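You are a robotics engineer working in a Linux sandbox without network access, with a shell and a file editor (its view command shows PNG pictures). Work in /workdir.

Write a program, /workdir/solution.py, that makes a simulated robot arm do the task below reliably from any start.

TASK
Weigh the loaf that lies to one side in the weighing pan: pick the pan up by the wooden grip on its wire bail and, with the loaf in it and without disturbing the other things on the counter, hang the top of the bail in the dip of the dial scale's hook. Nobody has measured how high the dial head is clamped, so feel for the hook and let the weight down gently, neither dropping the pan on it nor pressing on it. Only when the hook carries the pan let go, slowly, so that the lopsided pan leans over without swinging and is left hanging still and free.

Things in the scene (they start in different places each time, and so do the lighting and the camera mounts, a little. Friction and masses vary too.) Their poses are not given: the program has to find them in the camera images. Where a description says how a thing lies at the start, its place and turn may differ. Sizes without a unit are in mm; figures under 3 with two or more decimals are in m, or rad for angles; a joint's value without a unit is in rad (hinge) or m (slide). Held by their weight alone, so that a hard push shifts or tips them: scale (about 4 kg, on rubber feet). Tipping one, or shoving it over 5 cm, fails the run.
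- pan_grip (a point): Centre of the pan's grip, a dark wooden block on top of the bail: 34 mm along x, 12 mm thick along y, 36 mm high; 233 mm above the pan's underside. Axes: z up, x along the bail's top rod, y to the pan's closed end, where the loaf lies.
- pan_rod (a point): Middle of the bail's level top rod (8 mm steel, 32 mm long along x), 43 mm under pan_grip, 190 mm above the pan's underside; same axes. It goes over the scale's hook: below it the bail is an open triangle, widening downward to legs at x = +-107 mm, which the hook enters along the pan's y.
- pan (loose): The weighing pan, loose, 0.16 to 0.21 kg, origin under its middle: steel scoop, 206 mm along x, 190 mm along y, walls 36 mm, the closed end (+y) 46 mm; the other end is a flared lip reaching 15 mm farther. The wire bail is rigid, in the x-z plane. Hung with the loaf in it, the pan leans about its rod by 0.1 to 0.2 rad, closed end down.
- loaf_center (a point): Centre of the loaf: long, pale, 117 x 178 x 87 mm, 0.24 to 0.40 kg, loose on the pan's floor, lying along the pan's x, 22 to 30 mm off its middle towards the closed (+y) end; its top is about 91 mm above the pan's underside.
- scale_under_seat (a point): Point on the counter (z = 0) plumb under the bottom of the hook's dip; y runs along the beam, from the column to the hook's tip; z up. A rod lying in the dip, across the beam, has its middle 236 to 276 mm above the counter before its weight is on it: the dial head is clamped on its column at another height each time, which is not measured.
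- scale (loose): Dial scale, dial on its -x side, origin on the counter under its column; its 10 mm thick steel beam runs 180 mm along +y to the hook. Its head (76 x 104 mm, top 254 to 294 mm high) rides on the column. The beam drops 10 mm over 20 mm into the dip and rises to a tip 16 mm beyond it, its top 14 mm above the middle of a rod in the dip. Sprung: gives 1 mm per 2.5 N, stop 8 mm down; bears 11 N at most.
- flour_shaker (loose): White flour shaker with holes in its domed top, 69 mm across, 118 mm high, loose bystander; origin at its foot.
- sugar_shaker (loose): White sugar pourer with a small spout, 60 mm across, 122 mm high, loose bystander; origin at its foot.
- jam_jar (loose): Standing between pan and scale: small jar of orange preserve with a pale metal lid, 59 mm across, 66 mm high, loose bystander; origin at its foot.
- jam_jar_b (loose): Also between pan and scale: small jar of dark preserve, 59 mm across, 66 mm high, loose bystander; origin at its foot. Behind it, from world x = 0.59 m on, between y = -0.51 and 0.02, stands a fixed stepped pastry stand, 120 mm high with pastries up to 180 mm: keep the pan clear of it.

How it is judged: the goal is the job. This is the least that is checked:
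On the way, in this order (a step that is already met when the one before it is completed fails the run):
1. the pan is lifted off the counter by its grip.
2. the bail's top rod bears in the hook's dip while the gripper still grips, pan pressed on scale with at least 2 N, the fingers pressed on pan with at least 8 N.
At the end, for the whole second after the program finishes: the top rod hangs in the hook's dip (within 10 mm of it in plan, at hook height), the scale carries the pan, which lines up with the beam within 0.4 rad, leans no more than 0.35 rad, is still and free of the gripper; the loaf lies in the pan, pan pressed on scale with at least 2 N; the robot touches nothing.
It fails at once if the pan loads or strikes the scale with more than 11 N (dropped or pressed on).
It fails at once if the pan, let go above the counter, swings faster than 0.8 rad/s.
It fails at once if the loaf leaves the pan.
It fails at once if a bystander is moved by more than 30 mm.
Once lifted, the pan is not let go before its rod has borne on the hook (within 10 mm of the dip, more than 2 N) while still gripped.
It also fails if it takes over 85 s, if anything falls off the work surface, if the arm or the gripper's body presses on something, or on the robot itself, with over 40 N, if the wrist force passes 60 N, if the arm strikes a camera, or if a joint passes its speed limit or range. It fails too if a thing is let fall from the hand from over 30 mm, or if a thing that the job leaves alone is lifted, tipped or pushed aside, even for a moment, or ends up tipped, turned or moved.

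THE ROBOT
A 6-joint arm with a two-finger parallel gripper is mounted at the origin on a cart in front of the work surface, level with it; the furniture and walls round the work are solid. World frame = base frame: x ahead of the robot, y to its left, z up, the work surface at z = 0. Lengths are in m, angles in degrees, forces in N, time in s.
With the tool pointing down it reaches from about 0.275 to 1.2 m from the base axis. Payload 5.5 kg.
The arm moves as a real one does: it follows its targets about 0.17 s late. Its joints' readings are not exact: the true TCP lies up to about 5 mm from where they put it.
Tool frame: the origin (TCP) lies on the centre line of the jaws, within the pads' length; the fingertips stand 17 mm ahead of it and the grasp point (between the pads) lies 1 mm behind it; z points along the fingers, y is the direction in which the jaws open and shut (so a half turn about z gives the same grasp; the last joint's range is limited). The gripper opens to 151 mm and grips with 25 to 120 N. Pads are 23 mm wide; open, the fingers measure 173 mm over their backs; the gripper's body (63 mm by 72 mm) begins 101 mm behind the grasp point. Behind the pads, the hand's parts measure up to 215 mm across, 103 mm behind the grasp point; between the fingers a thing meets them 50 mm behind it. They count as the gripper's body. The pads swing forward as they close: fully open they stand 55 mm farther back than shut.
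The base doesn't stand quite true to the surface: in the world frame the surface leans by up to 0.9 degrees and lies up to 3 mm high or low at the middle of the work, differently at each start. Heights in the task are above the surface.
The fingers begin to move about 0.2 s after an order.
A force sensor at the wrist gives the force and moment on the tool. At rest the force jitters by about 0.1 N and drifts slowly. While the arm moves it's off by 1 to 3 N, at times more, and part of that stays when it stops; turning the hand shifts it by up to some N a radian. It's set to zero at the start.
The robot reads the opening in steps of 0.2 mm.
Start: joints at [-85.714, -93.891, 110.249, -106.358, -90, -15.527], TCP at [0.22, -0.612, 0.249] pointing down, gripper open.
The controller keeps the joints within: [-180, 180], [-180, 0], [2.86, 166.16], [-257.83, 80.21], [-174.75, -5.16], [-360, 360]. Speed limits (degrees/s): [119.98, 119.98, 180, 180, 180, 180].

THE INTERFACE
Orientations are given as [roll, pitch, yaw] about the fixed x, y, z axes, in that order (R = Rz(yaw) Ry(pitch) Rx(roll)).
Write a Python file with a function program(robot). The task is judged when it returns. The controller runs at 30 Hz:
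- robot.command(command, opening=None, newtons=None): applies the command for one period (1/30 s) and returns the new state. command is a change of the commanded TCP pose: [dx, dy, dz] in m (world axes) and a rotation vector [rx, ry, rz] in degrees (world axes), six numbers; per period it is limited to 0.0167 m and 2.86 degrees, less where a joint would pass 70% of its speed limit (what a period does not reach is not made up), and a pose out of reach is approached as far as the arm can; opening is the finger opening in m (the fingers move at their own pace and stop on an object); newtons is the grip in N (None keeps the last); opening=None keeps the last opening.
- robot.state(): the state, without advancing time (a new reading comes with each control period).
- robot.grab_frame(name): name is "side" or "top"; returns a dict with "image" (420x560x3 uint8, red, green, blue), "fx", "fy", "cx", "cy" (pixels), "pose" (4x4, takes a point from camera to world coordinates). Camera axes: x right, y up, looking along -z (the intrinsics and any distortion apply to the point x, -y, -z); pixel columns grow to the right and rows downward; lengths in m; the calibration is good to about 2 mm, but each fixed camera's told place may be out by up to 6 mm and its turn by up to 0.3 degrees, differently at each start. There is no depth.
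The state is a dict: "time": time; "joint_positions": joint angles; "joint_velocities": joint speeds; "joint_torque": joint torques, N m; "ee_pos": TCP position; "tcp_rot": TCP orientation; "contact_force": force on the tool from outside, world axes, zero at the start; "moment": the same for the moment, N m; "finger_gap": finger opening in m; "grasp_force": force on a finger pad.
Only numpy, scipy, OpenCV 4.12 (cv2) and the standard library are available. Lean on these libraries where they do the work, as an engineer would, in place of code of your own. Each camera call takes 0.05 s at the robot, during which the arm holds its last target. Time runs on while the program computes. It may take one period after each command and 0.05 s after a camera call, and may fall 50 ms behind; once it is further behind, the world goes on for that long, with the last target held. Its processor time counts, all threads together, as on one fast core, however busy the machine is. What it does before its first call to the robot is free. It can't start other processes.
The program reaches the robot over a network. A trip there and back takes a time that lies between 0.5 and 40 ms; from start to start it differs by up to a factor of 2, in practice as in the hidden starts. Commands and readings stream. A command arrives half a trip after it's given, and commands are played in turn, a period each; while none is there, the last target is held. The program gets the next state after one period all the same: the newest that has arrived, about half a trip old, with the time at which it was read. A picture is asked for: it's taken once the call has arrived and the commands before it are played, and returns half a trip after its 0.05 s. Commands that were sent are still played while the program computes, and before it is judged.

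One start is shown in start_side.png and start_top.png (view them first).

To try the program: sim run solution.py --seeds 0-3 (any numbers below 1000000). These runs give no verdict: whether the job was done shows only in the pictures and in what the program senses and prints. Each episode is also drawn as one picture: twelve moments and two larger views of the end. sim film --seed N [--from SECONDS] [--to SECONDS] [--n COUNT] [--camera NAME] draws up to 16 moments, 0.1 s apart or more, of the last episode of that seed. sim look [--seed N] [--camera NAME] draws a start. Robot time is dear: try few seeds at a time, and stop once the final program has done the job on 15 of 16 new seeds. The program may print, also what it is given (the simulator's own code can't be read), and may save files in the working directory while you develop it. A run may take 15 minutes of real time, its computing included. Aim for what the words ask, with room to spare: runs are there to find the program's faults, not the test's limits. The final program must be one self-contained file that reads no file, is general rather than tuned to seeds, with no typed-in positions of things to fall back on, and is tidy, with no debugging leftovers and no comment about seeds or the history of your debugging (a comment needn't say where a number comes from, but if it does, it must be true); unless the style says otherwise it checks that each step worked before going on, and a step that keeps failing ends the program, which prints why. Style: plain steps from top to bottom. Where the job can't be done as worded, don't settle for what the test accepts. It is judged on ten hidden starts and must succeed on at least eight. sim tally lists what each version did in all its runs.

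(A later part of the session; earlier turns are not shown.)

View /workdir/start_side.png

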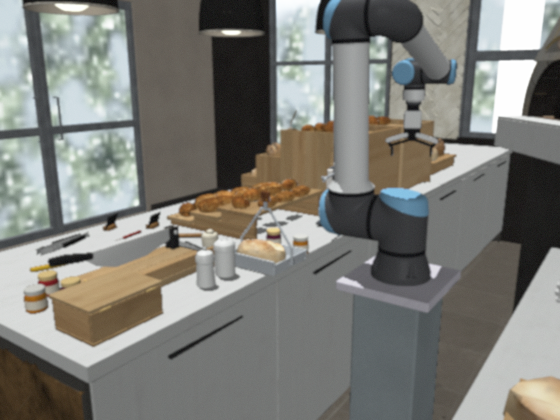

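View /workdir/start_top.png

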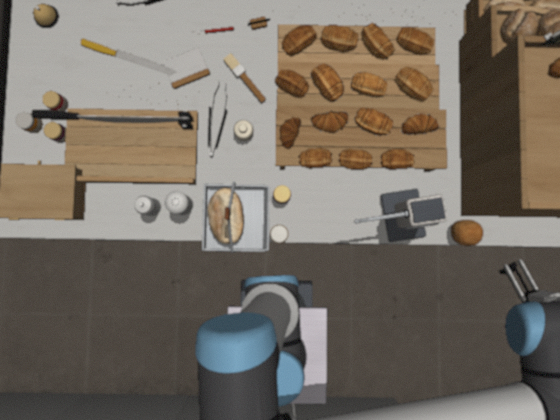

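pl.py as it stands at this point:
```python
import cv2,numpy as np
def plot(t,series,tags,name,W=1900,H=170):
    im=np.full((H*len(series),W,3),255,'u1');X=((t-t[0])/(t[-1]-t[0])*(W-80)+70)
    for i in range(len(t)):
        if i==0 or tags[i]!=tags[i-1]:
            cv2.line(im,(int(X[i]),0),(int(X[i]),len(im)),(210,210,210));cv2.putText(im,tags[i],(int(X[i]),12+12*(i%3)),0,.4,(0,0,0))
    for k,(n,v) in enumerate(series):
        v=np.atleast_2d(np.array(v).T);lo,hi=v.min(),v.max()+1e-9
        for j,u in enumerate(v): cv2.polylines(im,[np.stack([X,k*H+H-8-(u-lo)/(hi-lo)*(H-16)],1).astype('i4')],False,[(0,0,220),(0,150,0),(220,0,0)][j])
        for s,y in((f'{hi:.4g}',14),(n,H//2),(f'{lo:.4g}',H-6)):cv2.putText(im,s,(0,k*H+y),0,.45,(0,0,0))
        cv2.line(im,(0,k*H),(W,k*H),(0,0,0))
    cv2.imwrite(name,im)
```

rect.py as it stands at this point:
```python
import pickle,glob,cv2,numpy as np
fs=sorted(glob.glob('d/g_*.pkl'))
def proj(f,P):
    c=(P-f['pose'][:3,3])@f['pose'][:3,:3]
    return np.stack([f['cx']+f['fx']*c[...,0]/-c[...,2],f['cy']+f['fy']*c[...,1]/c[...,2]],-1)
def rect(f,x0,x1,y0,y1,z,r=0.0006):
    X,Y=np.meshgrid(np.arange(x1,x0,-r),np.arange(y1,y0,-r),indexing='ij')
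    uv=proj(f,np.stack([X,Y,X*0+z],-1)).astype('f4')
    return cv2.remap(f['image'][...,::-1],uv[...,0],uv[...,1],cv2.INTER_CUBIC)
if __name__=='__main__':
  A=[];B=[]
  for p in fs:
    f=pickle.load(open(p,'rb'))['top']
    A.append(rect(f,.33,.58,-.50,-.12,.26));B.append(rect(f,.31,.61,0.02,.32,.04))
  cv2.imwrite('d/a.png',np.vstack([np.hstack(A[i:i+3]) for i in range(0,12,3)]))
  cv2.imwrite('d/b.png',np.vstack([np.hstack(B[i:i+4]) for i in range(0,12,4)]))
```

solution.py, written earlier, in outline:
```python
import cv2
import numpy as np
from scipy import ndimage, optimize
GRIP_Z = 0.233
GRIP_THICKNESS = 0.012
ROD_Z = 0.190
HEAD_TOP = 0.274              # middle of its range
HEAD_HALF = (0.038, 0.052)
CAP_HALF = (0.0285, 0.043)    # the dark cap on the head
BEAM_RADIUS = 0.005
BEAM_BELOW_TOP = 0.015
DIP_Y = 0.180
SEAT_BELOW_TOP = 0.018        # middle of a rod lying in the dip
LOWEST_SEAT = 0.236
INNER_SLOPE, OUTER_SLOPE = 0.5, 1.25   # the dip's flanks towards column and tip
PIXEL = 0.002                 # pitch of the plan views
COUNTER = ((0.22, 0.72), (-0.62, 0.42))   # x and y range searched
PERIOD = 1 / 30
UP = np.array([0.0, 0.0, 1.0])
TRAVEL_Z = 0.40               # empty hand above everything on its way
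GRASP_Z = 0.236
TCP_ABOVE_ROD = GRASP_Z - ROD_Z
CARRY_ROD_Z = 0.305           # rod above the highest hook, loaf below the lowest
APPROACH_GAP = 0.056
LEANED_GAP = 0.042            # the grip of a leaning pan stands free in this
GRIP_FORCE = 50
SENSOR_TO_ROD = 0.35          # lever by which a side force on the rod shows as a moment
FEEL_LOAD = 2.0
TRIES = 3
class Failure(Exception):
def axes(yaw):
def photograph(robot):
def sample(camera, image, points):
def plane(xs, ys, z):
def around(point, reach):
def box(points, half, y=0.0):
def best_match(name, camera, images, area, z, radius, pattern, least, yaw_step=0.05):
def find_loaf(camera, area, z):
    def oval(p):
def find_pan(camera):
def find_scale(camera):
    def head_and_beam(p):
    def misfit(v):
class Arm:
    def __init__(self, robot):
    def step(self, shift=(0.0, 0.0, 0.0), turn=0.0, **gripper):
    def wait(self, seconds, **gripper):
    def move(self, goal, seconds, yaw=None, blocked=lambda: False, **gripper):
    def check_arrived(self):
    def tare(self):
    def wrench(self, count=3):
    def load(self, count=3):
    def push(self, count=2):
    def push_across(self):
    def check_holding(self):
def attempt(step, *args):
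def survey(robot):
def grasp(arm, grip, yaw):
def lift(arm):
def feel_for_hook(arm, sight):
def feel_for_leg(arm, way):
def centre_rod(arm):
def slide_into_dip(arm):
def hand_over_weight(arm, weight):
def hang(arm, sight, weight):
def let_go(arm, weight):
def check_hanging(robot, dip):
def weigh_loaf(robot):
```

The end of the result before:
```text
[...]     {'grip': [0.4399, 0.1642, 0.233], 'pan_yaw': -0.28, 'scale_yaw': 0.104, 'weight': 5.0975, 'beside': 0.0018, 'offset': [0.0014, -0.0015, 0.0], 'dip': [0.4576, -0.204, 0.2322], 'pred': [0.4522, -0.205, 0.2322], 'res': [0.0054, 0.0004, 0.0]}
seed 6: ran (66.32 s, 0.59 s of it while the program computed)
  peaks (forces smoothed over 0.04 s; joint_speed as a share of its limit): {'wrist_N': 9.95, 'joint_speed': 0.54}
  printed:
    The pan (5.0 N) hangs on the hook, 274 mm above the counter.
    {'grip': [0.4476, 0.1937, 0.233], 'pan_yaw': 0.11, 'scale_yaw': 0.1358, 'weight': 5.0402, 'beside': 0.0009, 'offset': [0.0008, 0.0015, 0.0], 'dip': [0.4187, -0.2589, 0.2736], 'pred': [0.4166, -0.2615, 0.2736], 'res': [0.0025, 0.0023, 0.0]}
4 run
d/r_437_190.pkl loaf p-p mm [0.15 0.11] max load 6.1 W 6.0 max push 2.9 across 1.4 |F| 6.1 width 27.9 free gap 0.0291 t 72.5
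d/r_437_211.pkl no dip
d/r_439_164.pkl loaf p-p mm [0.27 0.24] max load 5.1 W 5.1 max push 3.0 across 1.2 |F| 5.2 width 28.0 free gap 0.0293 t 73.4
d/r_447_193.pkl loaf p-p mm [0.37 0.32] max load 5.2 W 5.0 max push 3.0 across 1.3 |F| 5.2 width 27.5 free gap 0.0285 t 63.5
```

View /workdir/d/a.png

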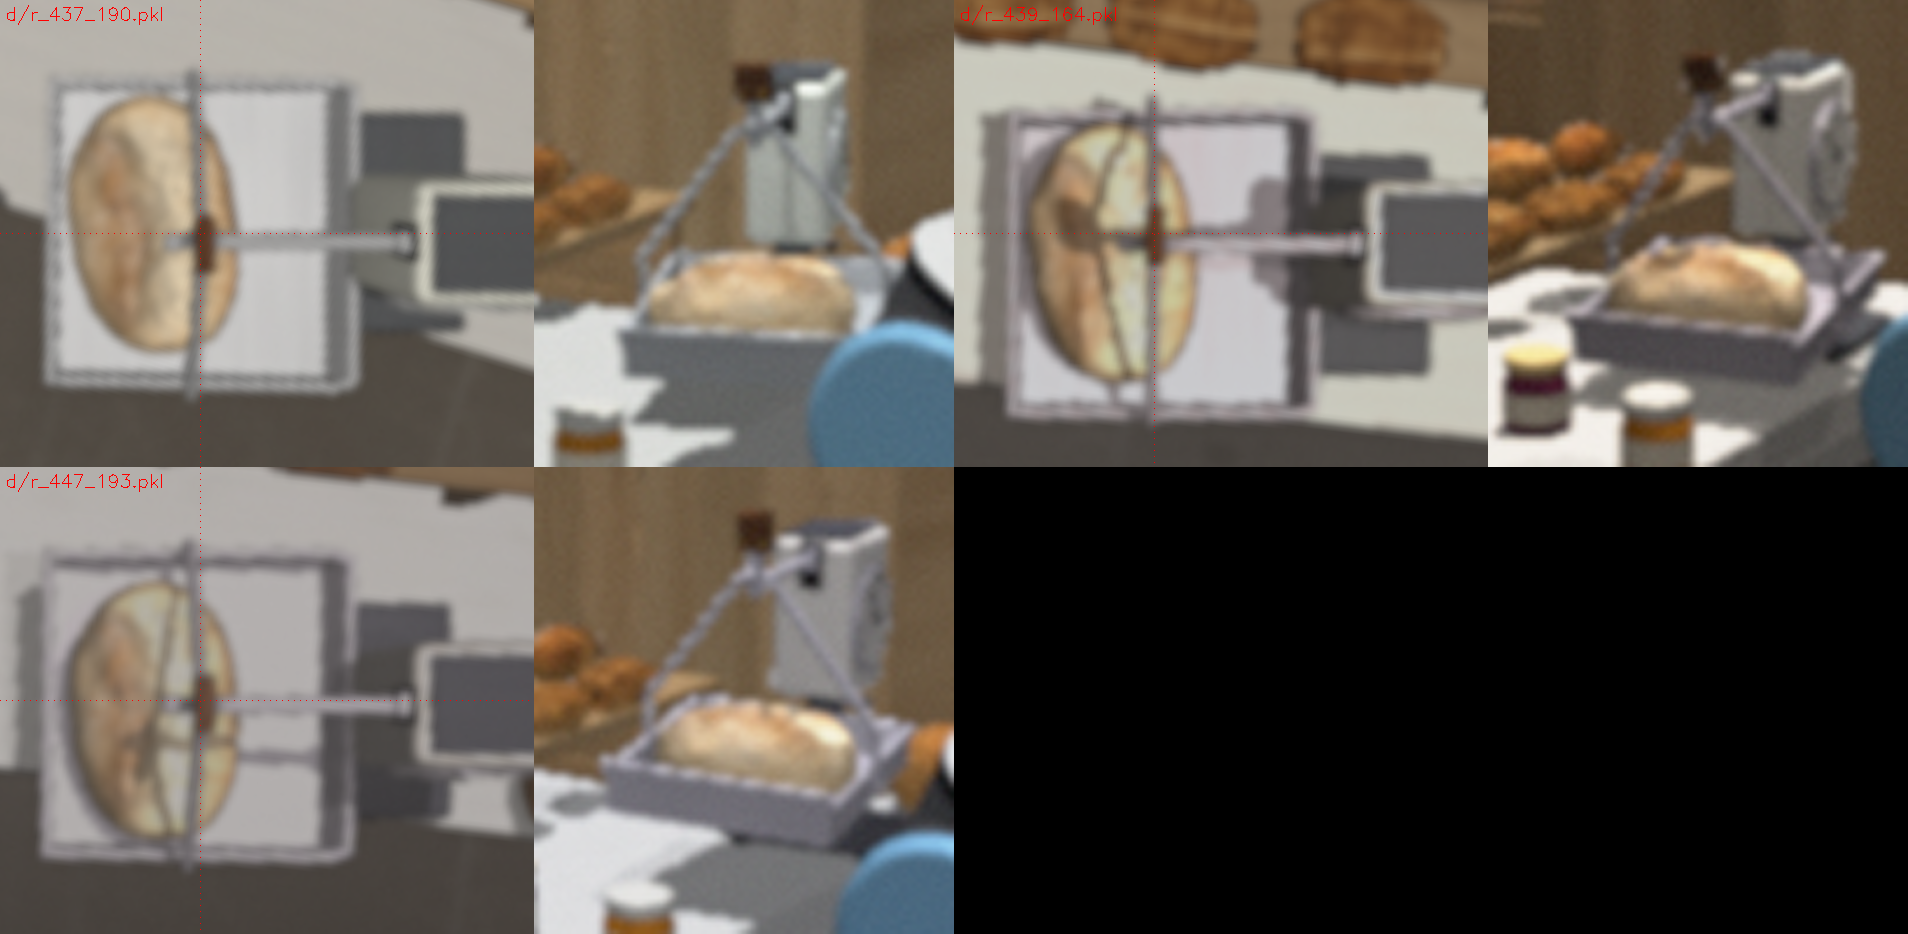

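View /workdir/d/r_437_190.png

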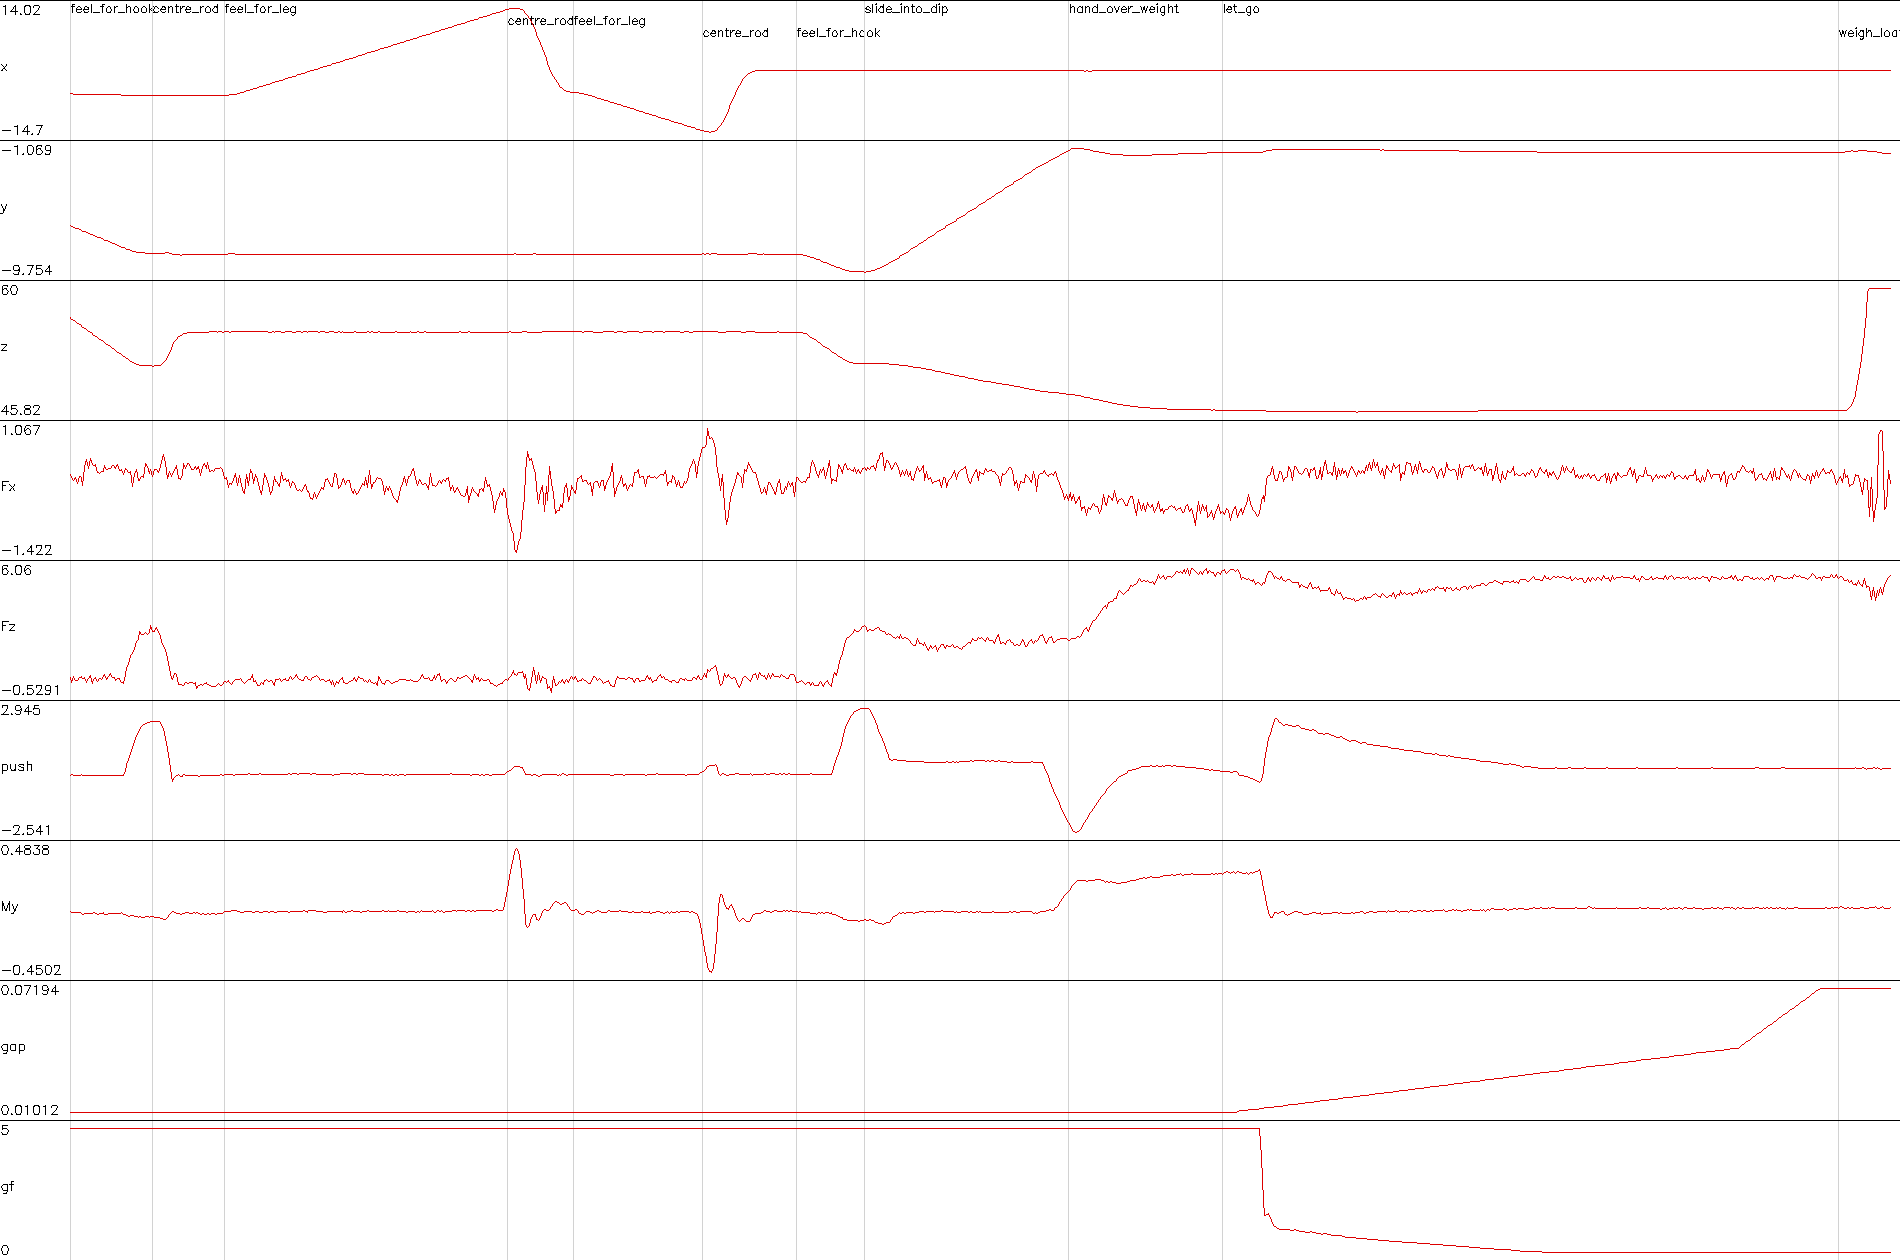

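```bash
cd /workdir; cat > a4.py <<'E'
import pickle,numpy as np,sys
from pl import plot
from solution import *
r=pickle.load(open(sys.argv[1],'rb'));L=r['L'];tags=np.array([l[0] for l in L]);D=np.array([l[1:] for l in L]);d=r['d']
P=D[:,1:4]@axes(d['scale_yaw'])*1e3;k=(D[:,0]>float(sys.argv[2]))&(D[:,0]<float(sys.argv[3]));D=D[k];P=P[k]
plot(D[:,0],[('x',P[:,0]),('y',P[:,1]),('z',P[:,2]),('Fx',D[:,4]),('Fz',D[:,6]),('push',D[:,7]/.35),('across',-D[:,8]/.35),('gap',D[:,10])],tags[k],sys.argv[4],H=130)
E
python3 a4.py d/r_437_211.pkl 22 48 d/a.png;python3 a4.py d/r_447_193.pkl 7 28 d/b.png
```

View /workdir/d/a.png

View /workdir/d/b.png

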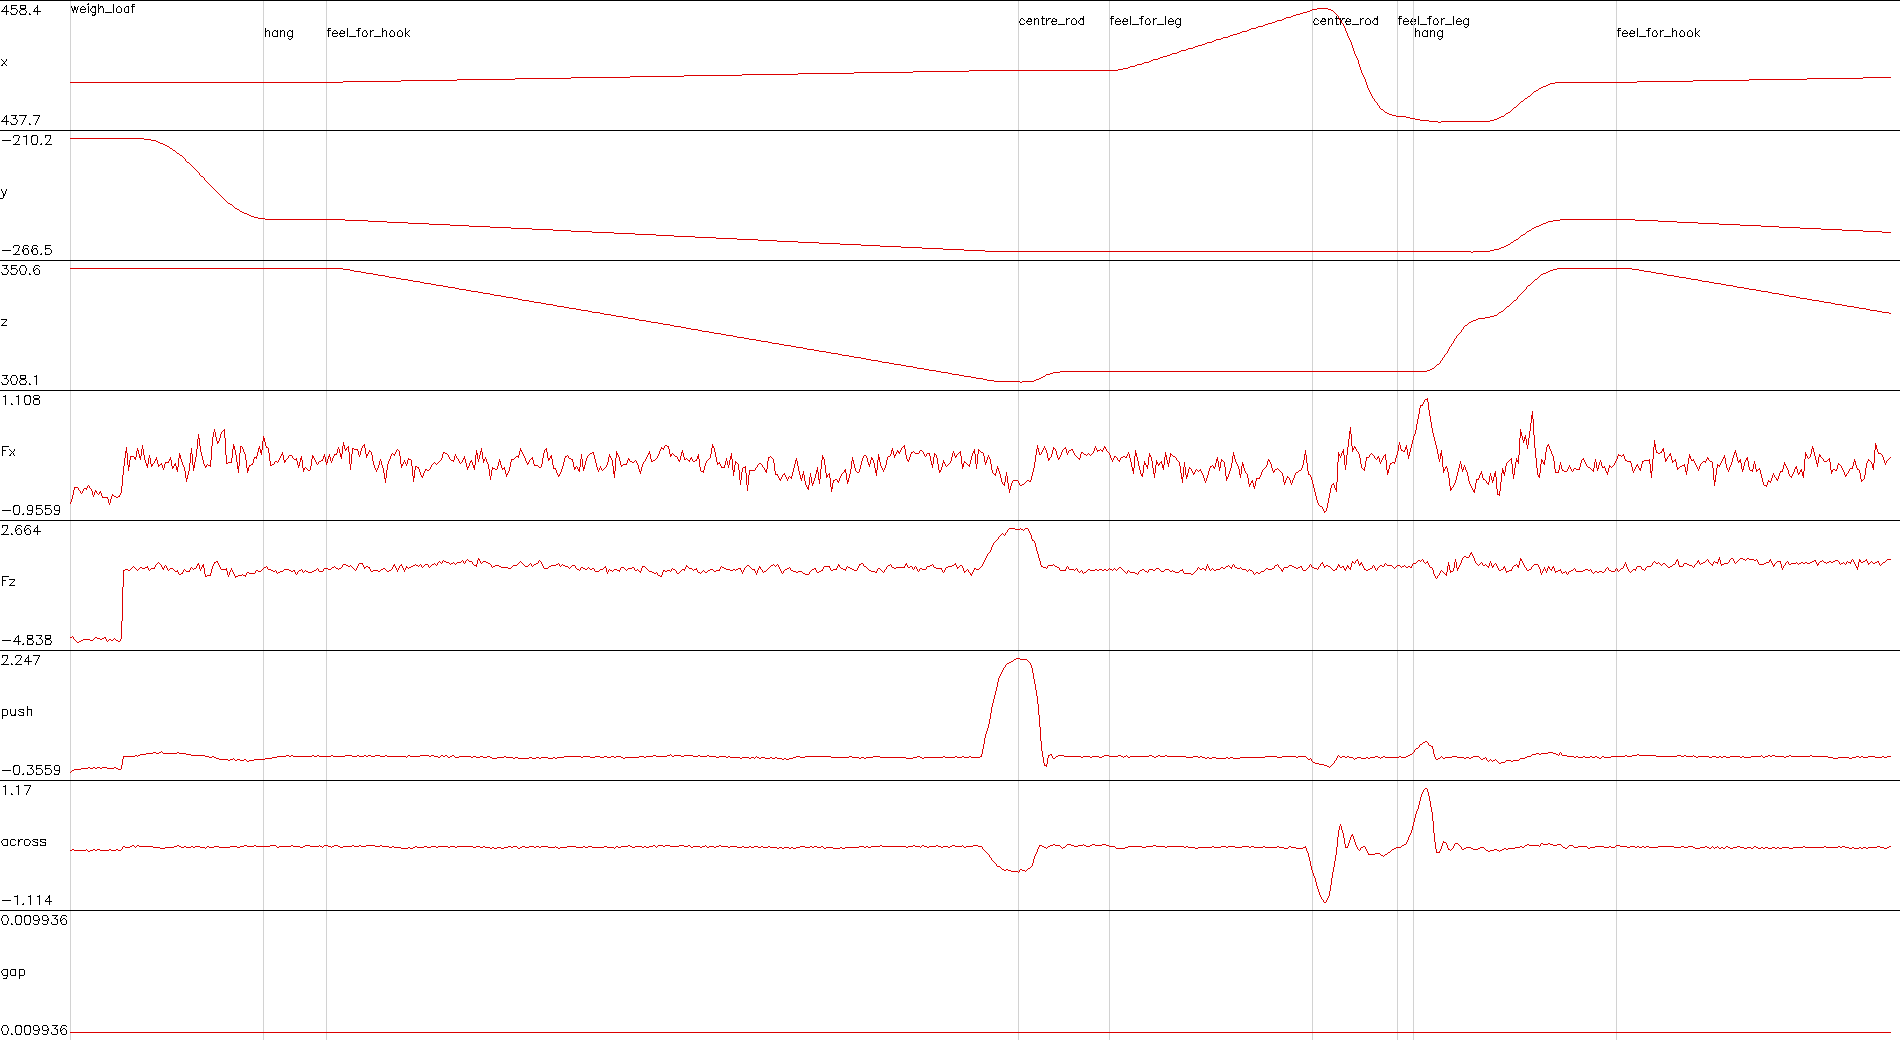

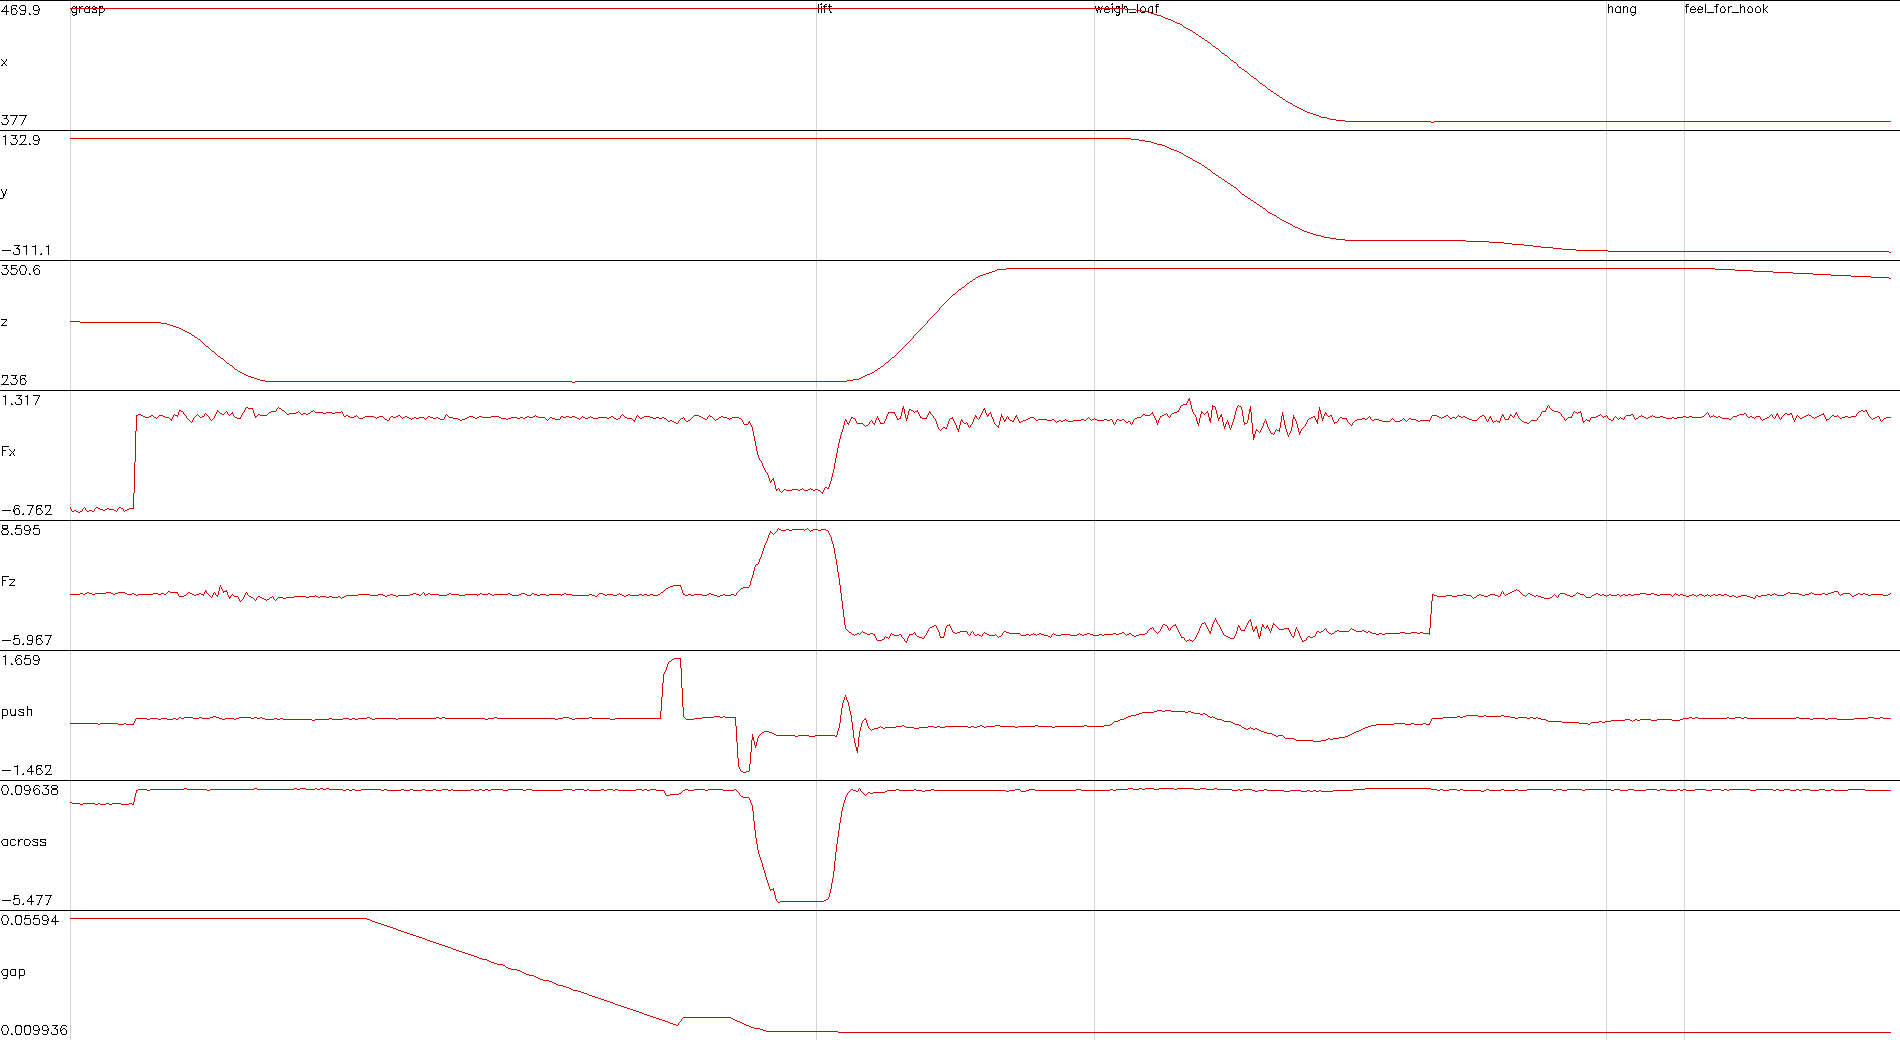

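```bash
cd /workdir; python3 - <<'E'
import pickle,numpy as np,cv2
from solution import *
from rect import rect
np.set_printoptions(suppress=True,precision=3,linewidth=200)
for n in('437_211','437_190','439_164'):
    r=pickle.load(open(f'd/r_{n}.pkl','rb'));L=r['L'];tags=np.array([l[0] for l in L]);D=np.array([l[1:] for l in L])
    for i in np.where((tags[:-1]=='feel_for_leg')&(tags[1:]!='feel_for_leg'))[0]:
        print(n,D[i,0].round(1),D[i+6,1:4],D[i+5:i+9,4:10].mean(0)-D[i-25:i-10,4:10].mean(0))
r=pickle.load(open(f'd/r_437_211.pkl','rb'));f=r['E'][0]
cv2.imwrite('d/a.png',rect(f,.3,.7,-.5,.0,.1))
E
sim film --seed 4 --from 39 --to 41.5 --n 4 --camera top
```

View /workdir/d/a.png

```text
437_211 39.7 [ 0.469 -0.248  0.312] [-0.6    0.014  0.293 -0.069  0.365 -0.015]
437_211 41.2 [ 0.448 -0.249  0.312] [ 0.955  0.169  0.22   0.115 -0.407  0.01 ]
437_211 58.1 [ 0.469 -0.248  0.312] [-0.675 -0.125  0.265 -0.074  0.365 -0.018]
437_211 59.6 [ 0.448 -0.248  0.312] [ 1.17   0.371  0.298  0.113 -0.421  0.009]
437_211 76.5 [ 0.469 -0.248  0.312] [-0.715 -0.085  0.144 -0.075  0.362 -0.02 ]
437_211 78.0 [ 0.448 -0.248  0.312] [ 1.016  0.186  0.35   0.112 -0.419  0.007]
437_190 44.6 [ 0.398 -0.243  0.3  ] [-1.066  0.338  0.248  0.121  0.432 -0.016]
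437_190 48.1 [ 0.371 -0.251  0.3  ] [ 0.751  0.162  0.613  0.142 -0.397  0.011]
439_164 47.8 [ 0.472 -0.208  0.285] [-0.769  0.492  0.689  0.142  0.393 -0.011]
439_164 51.4 [ 0.443 -0.211  0.285] [ 0.703  0.332  0.217  0.119 -0.309  0.002]
picture: /workdir/pics/part_0_4.png
```

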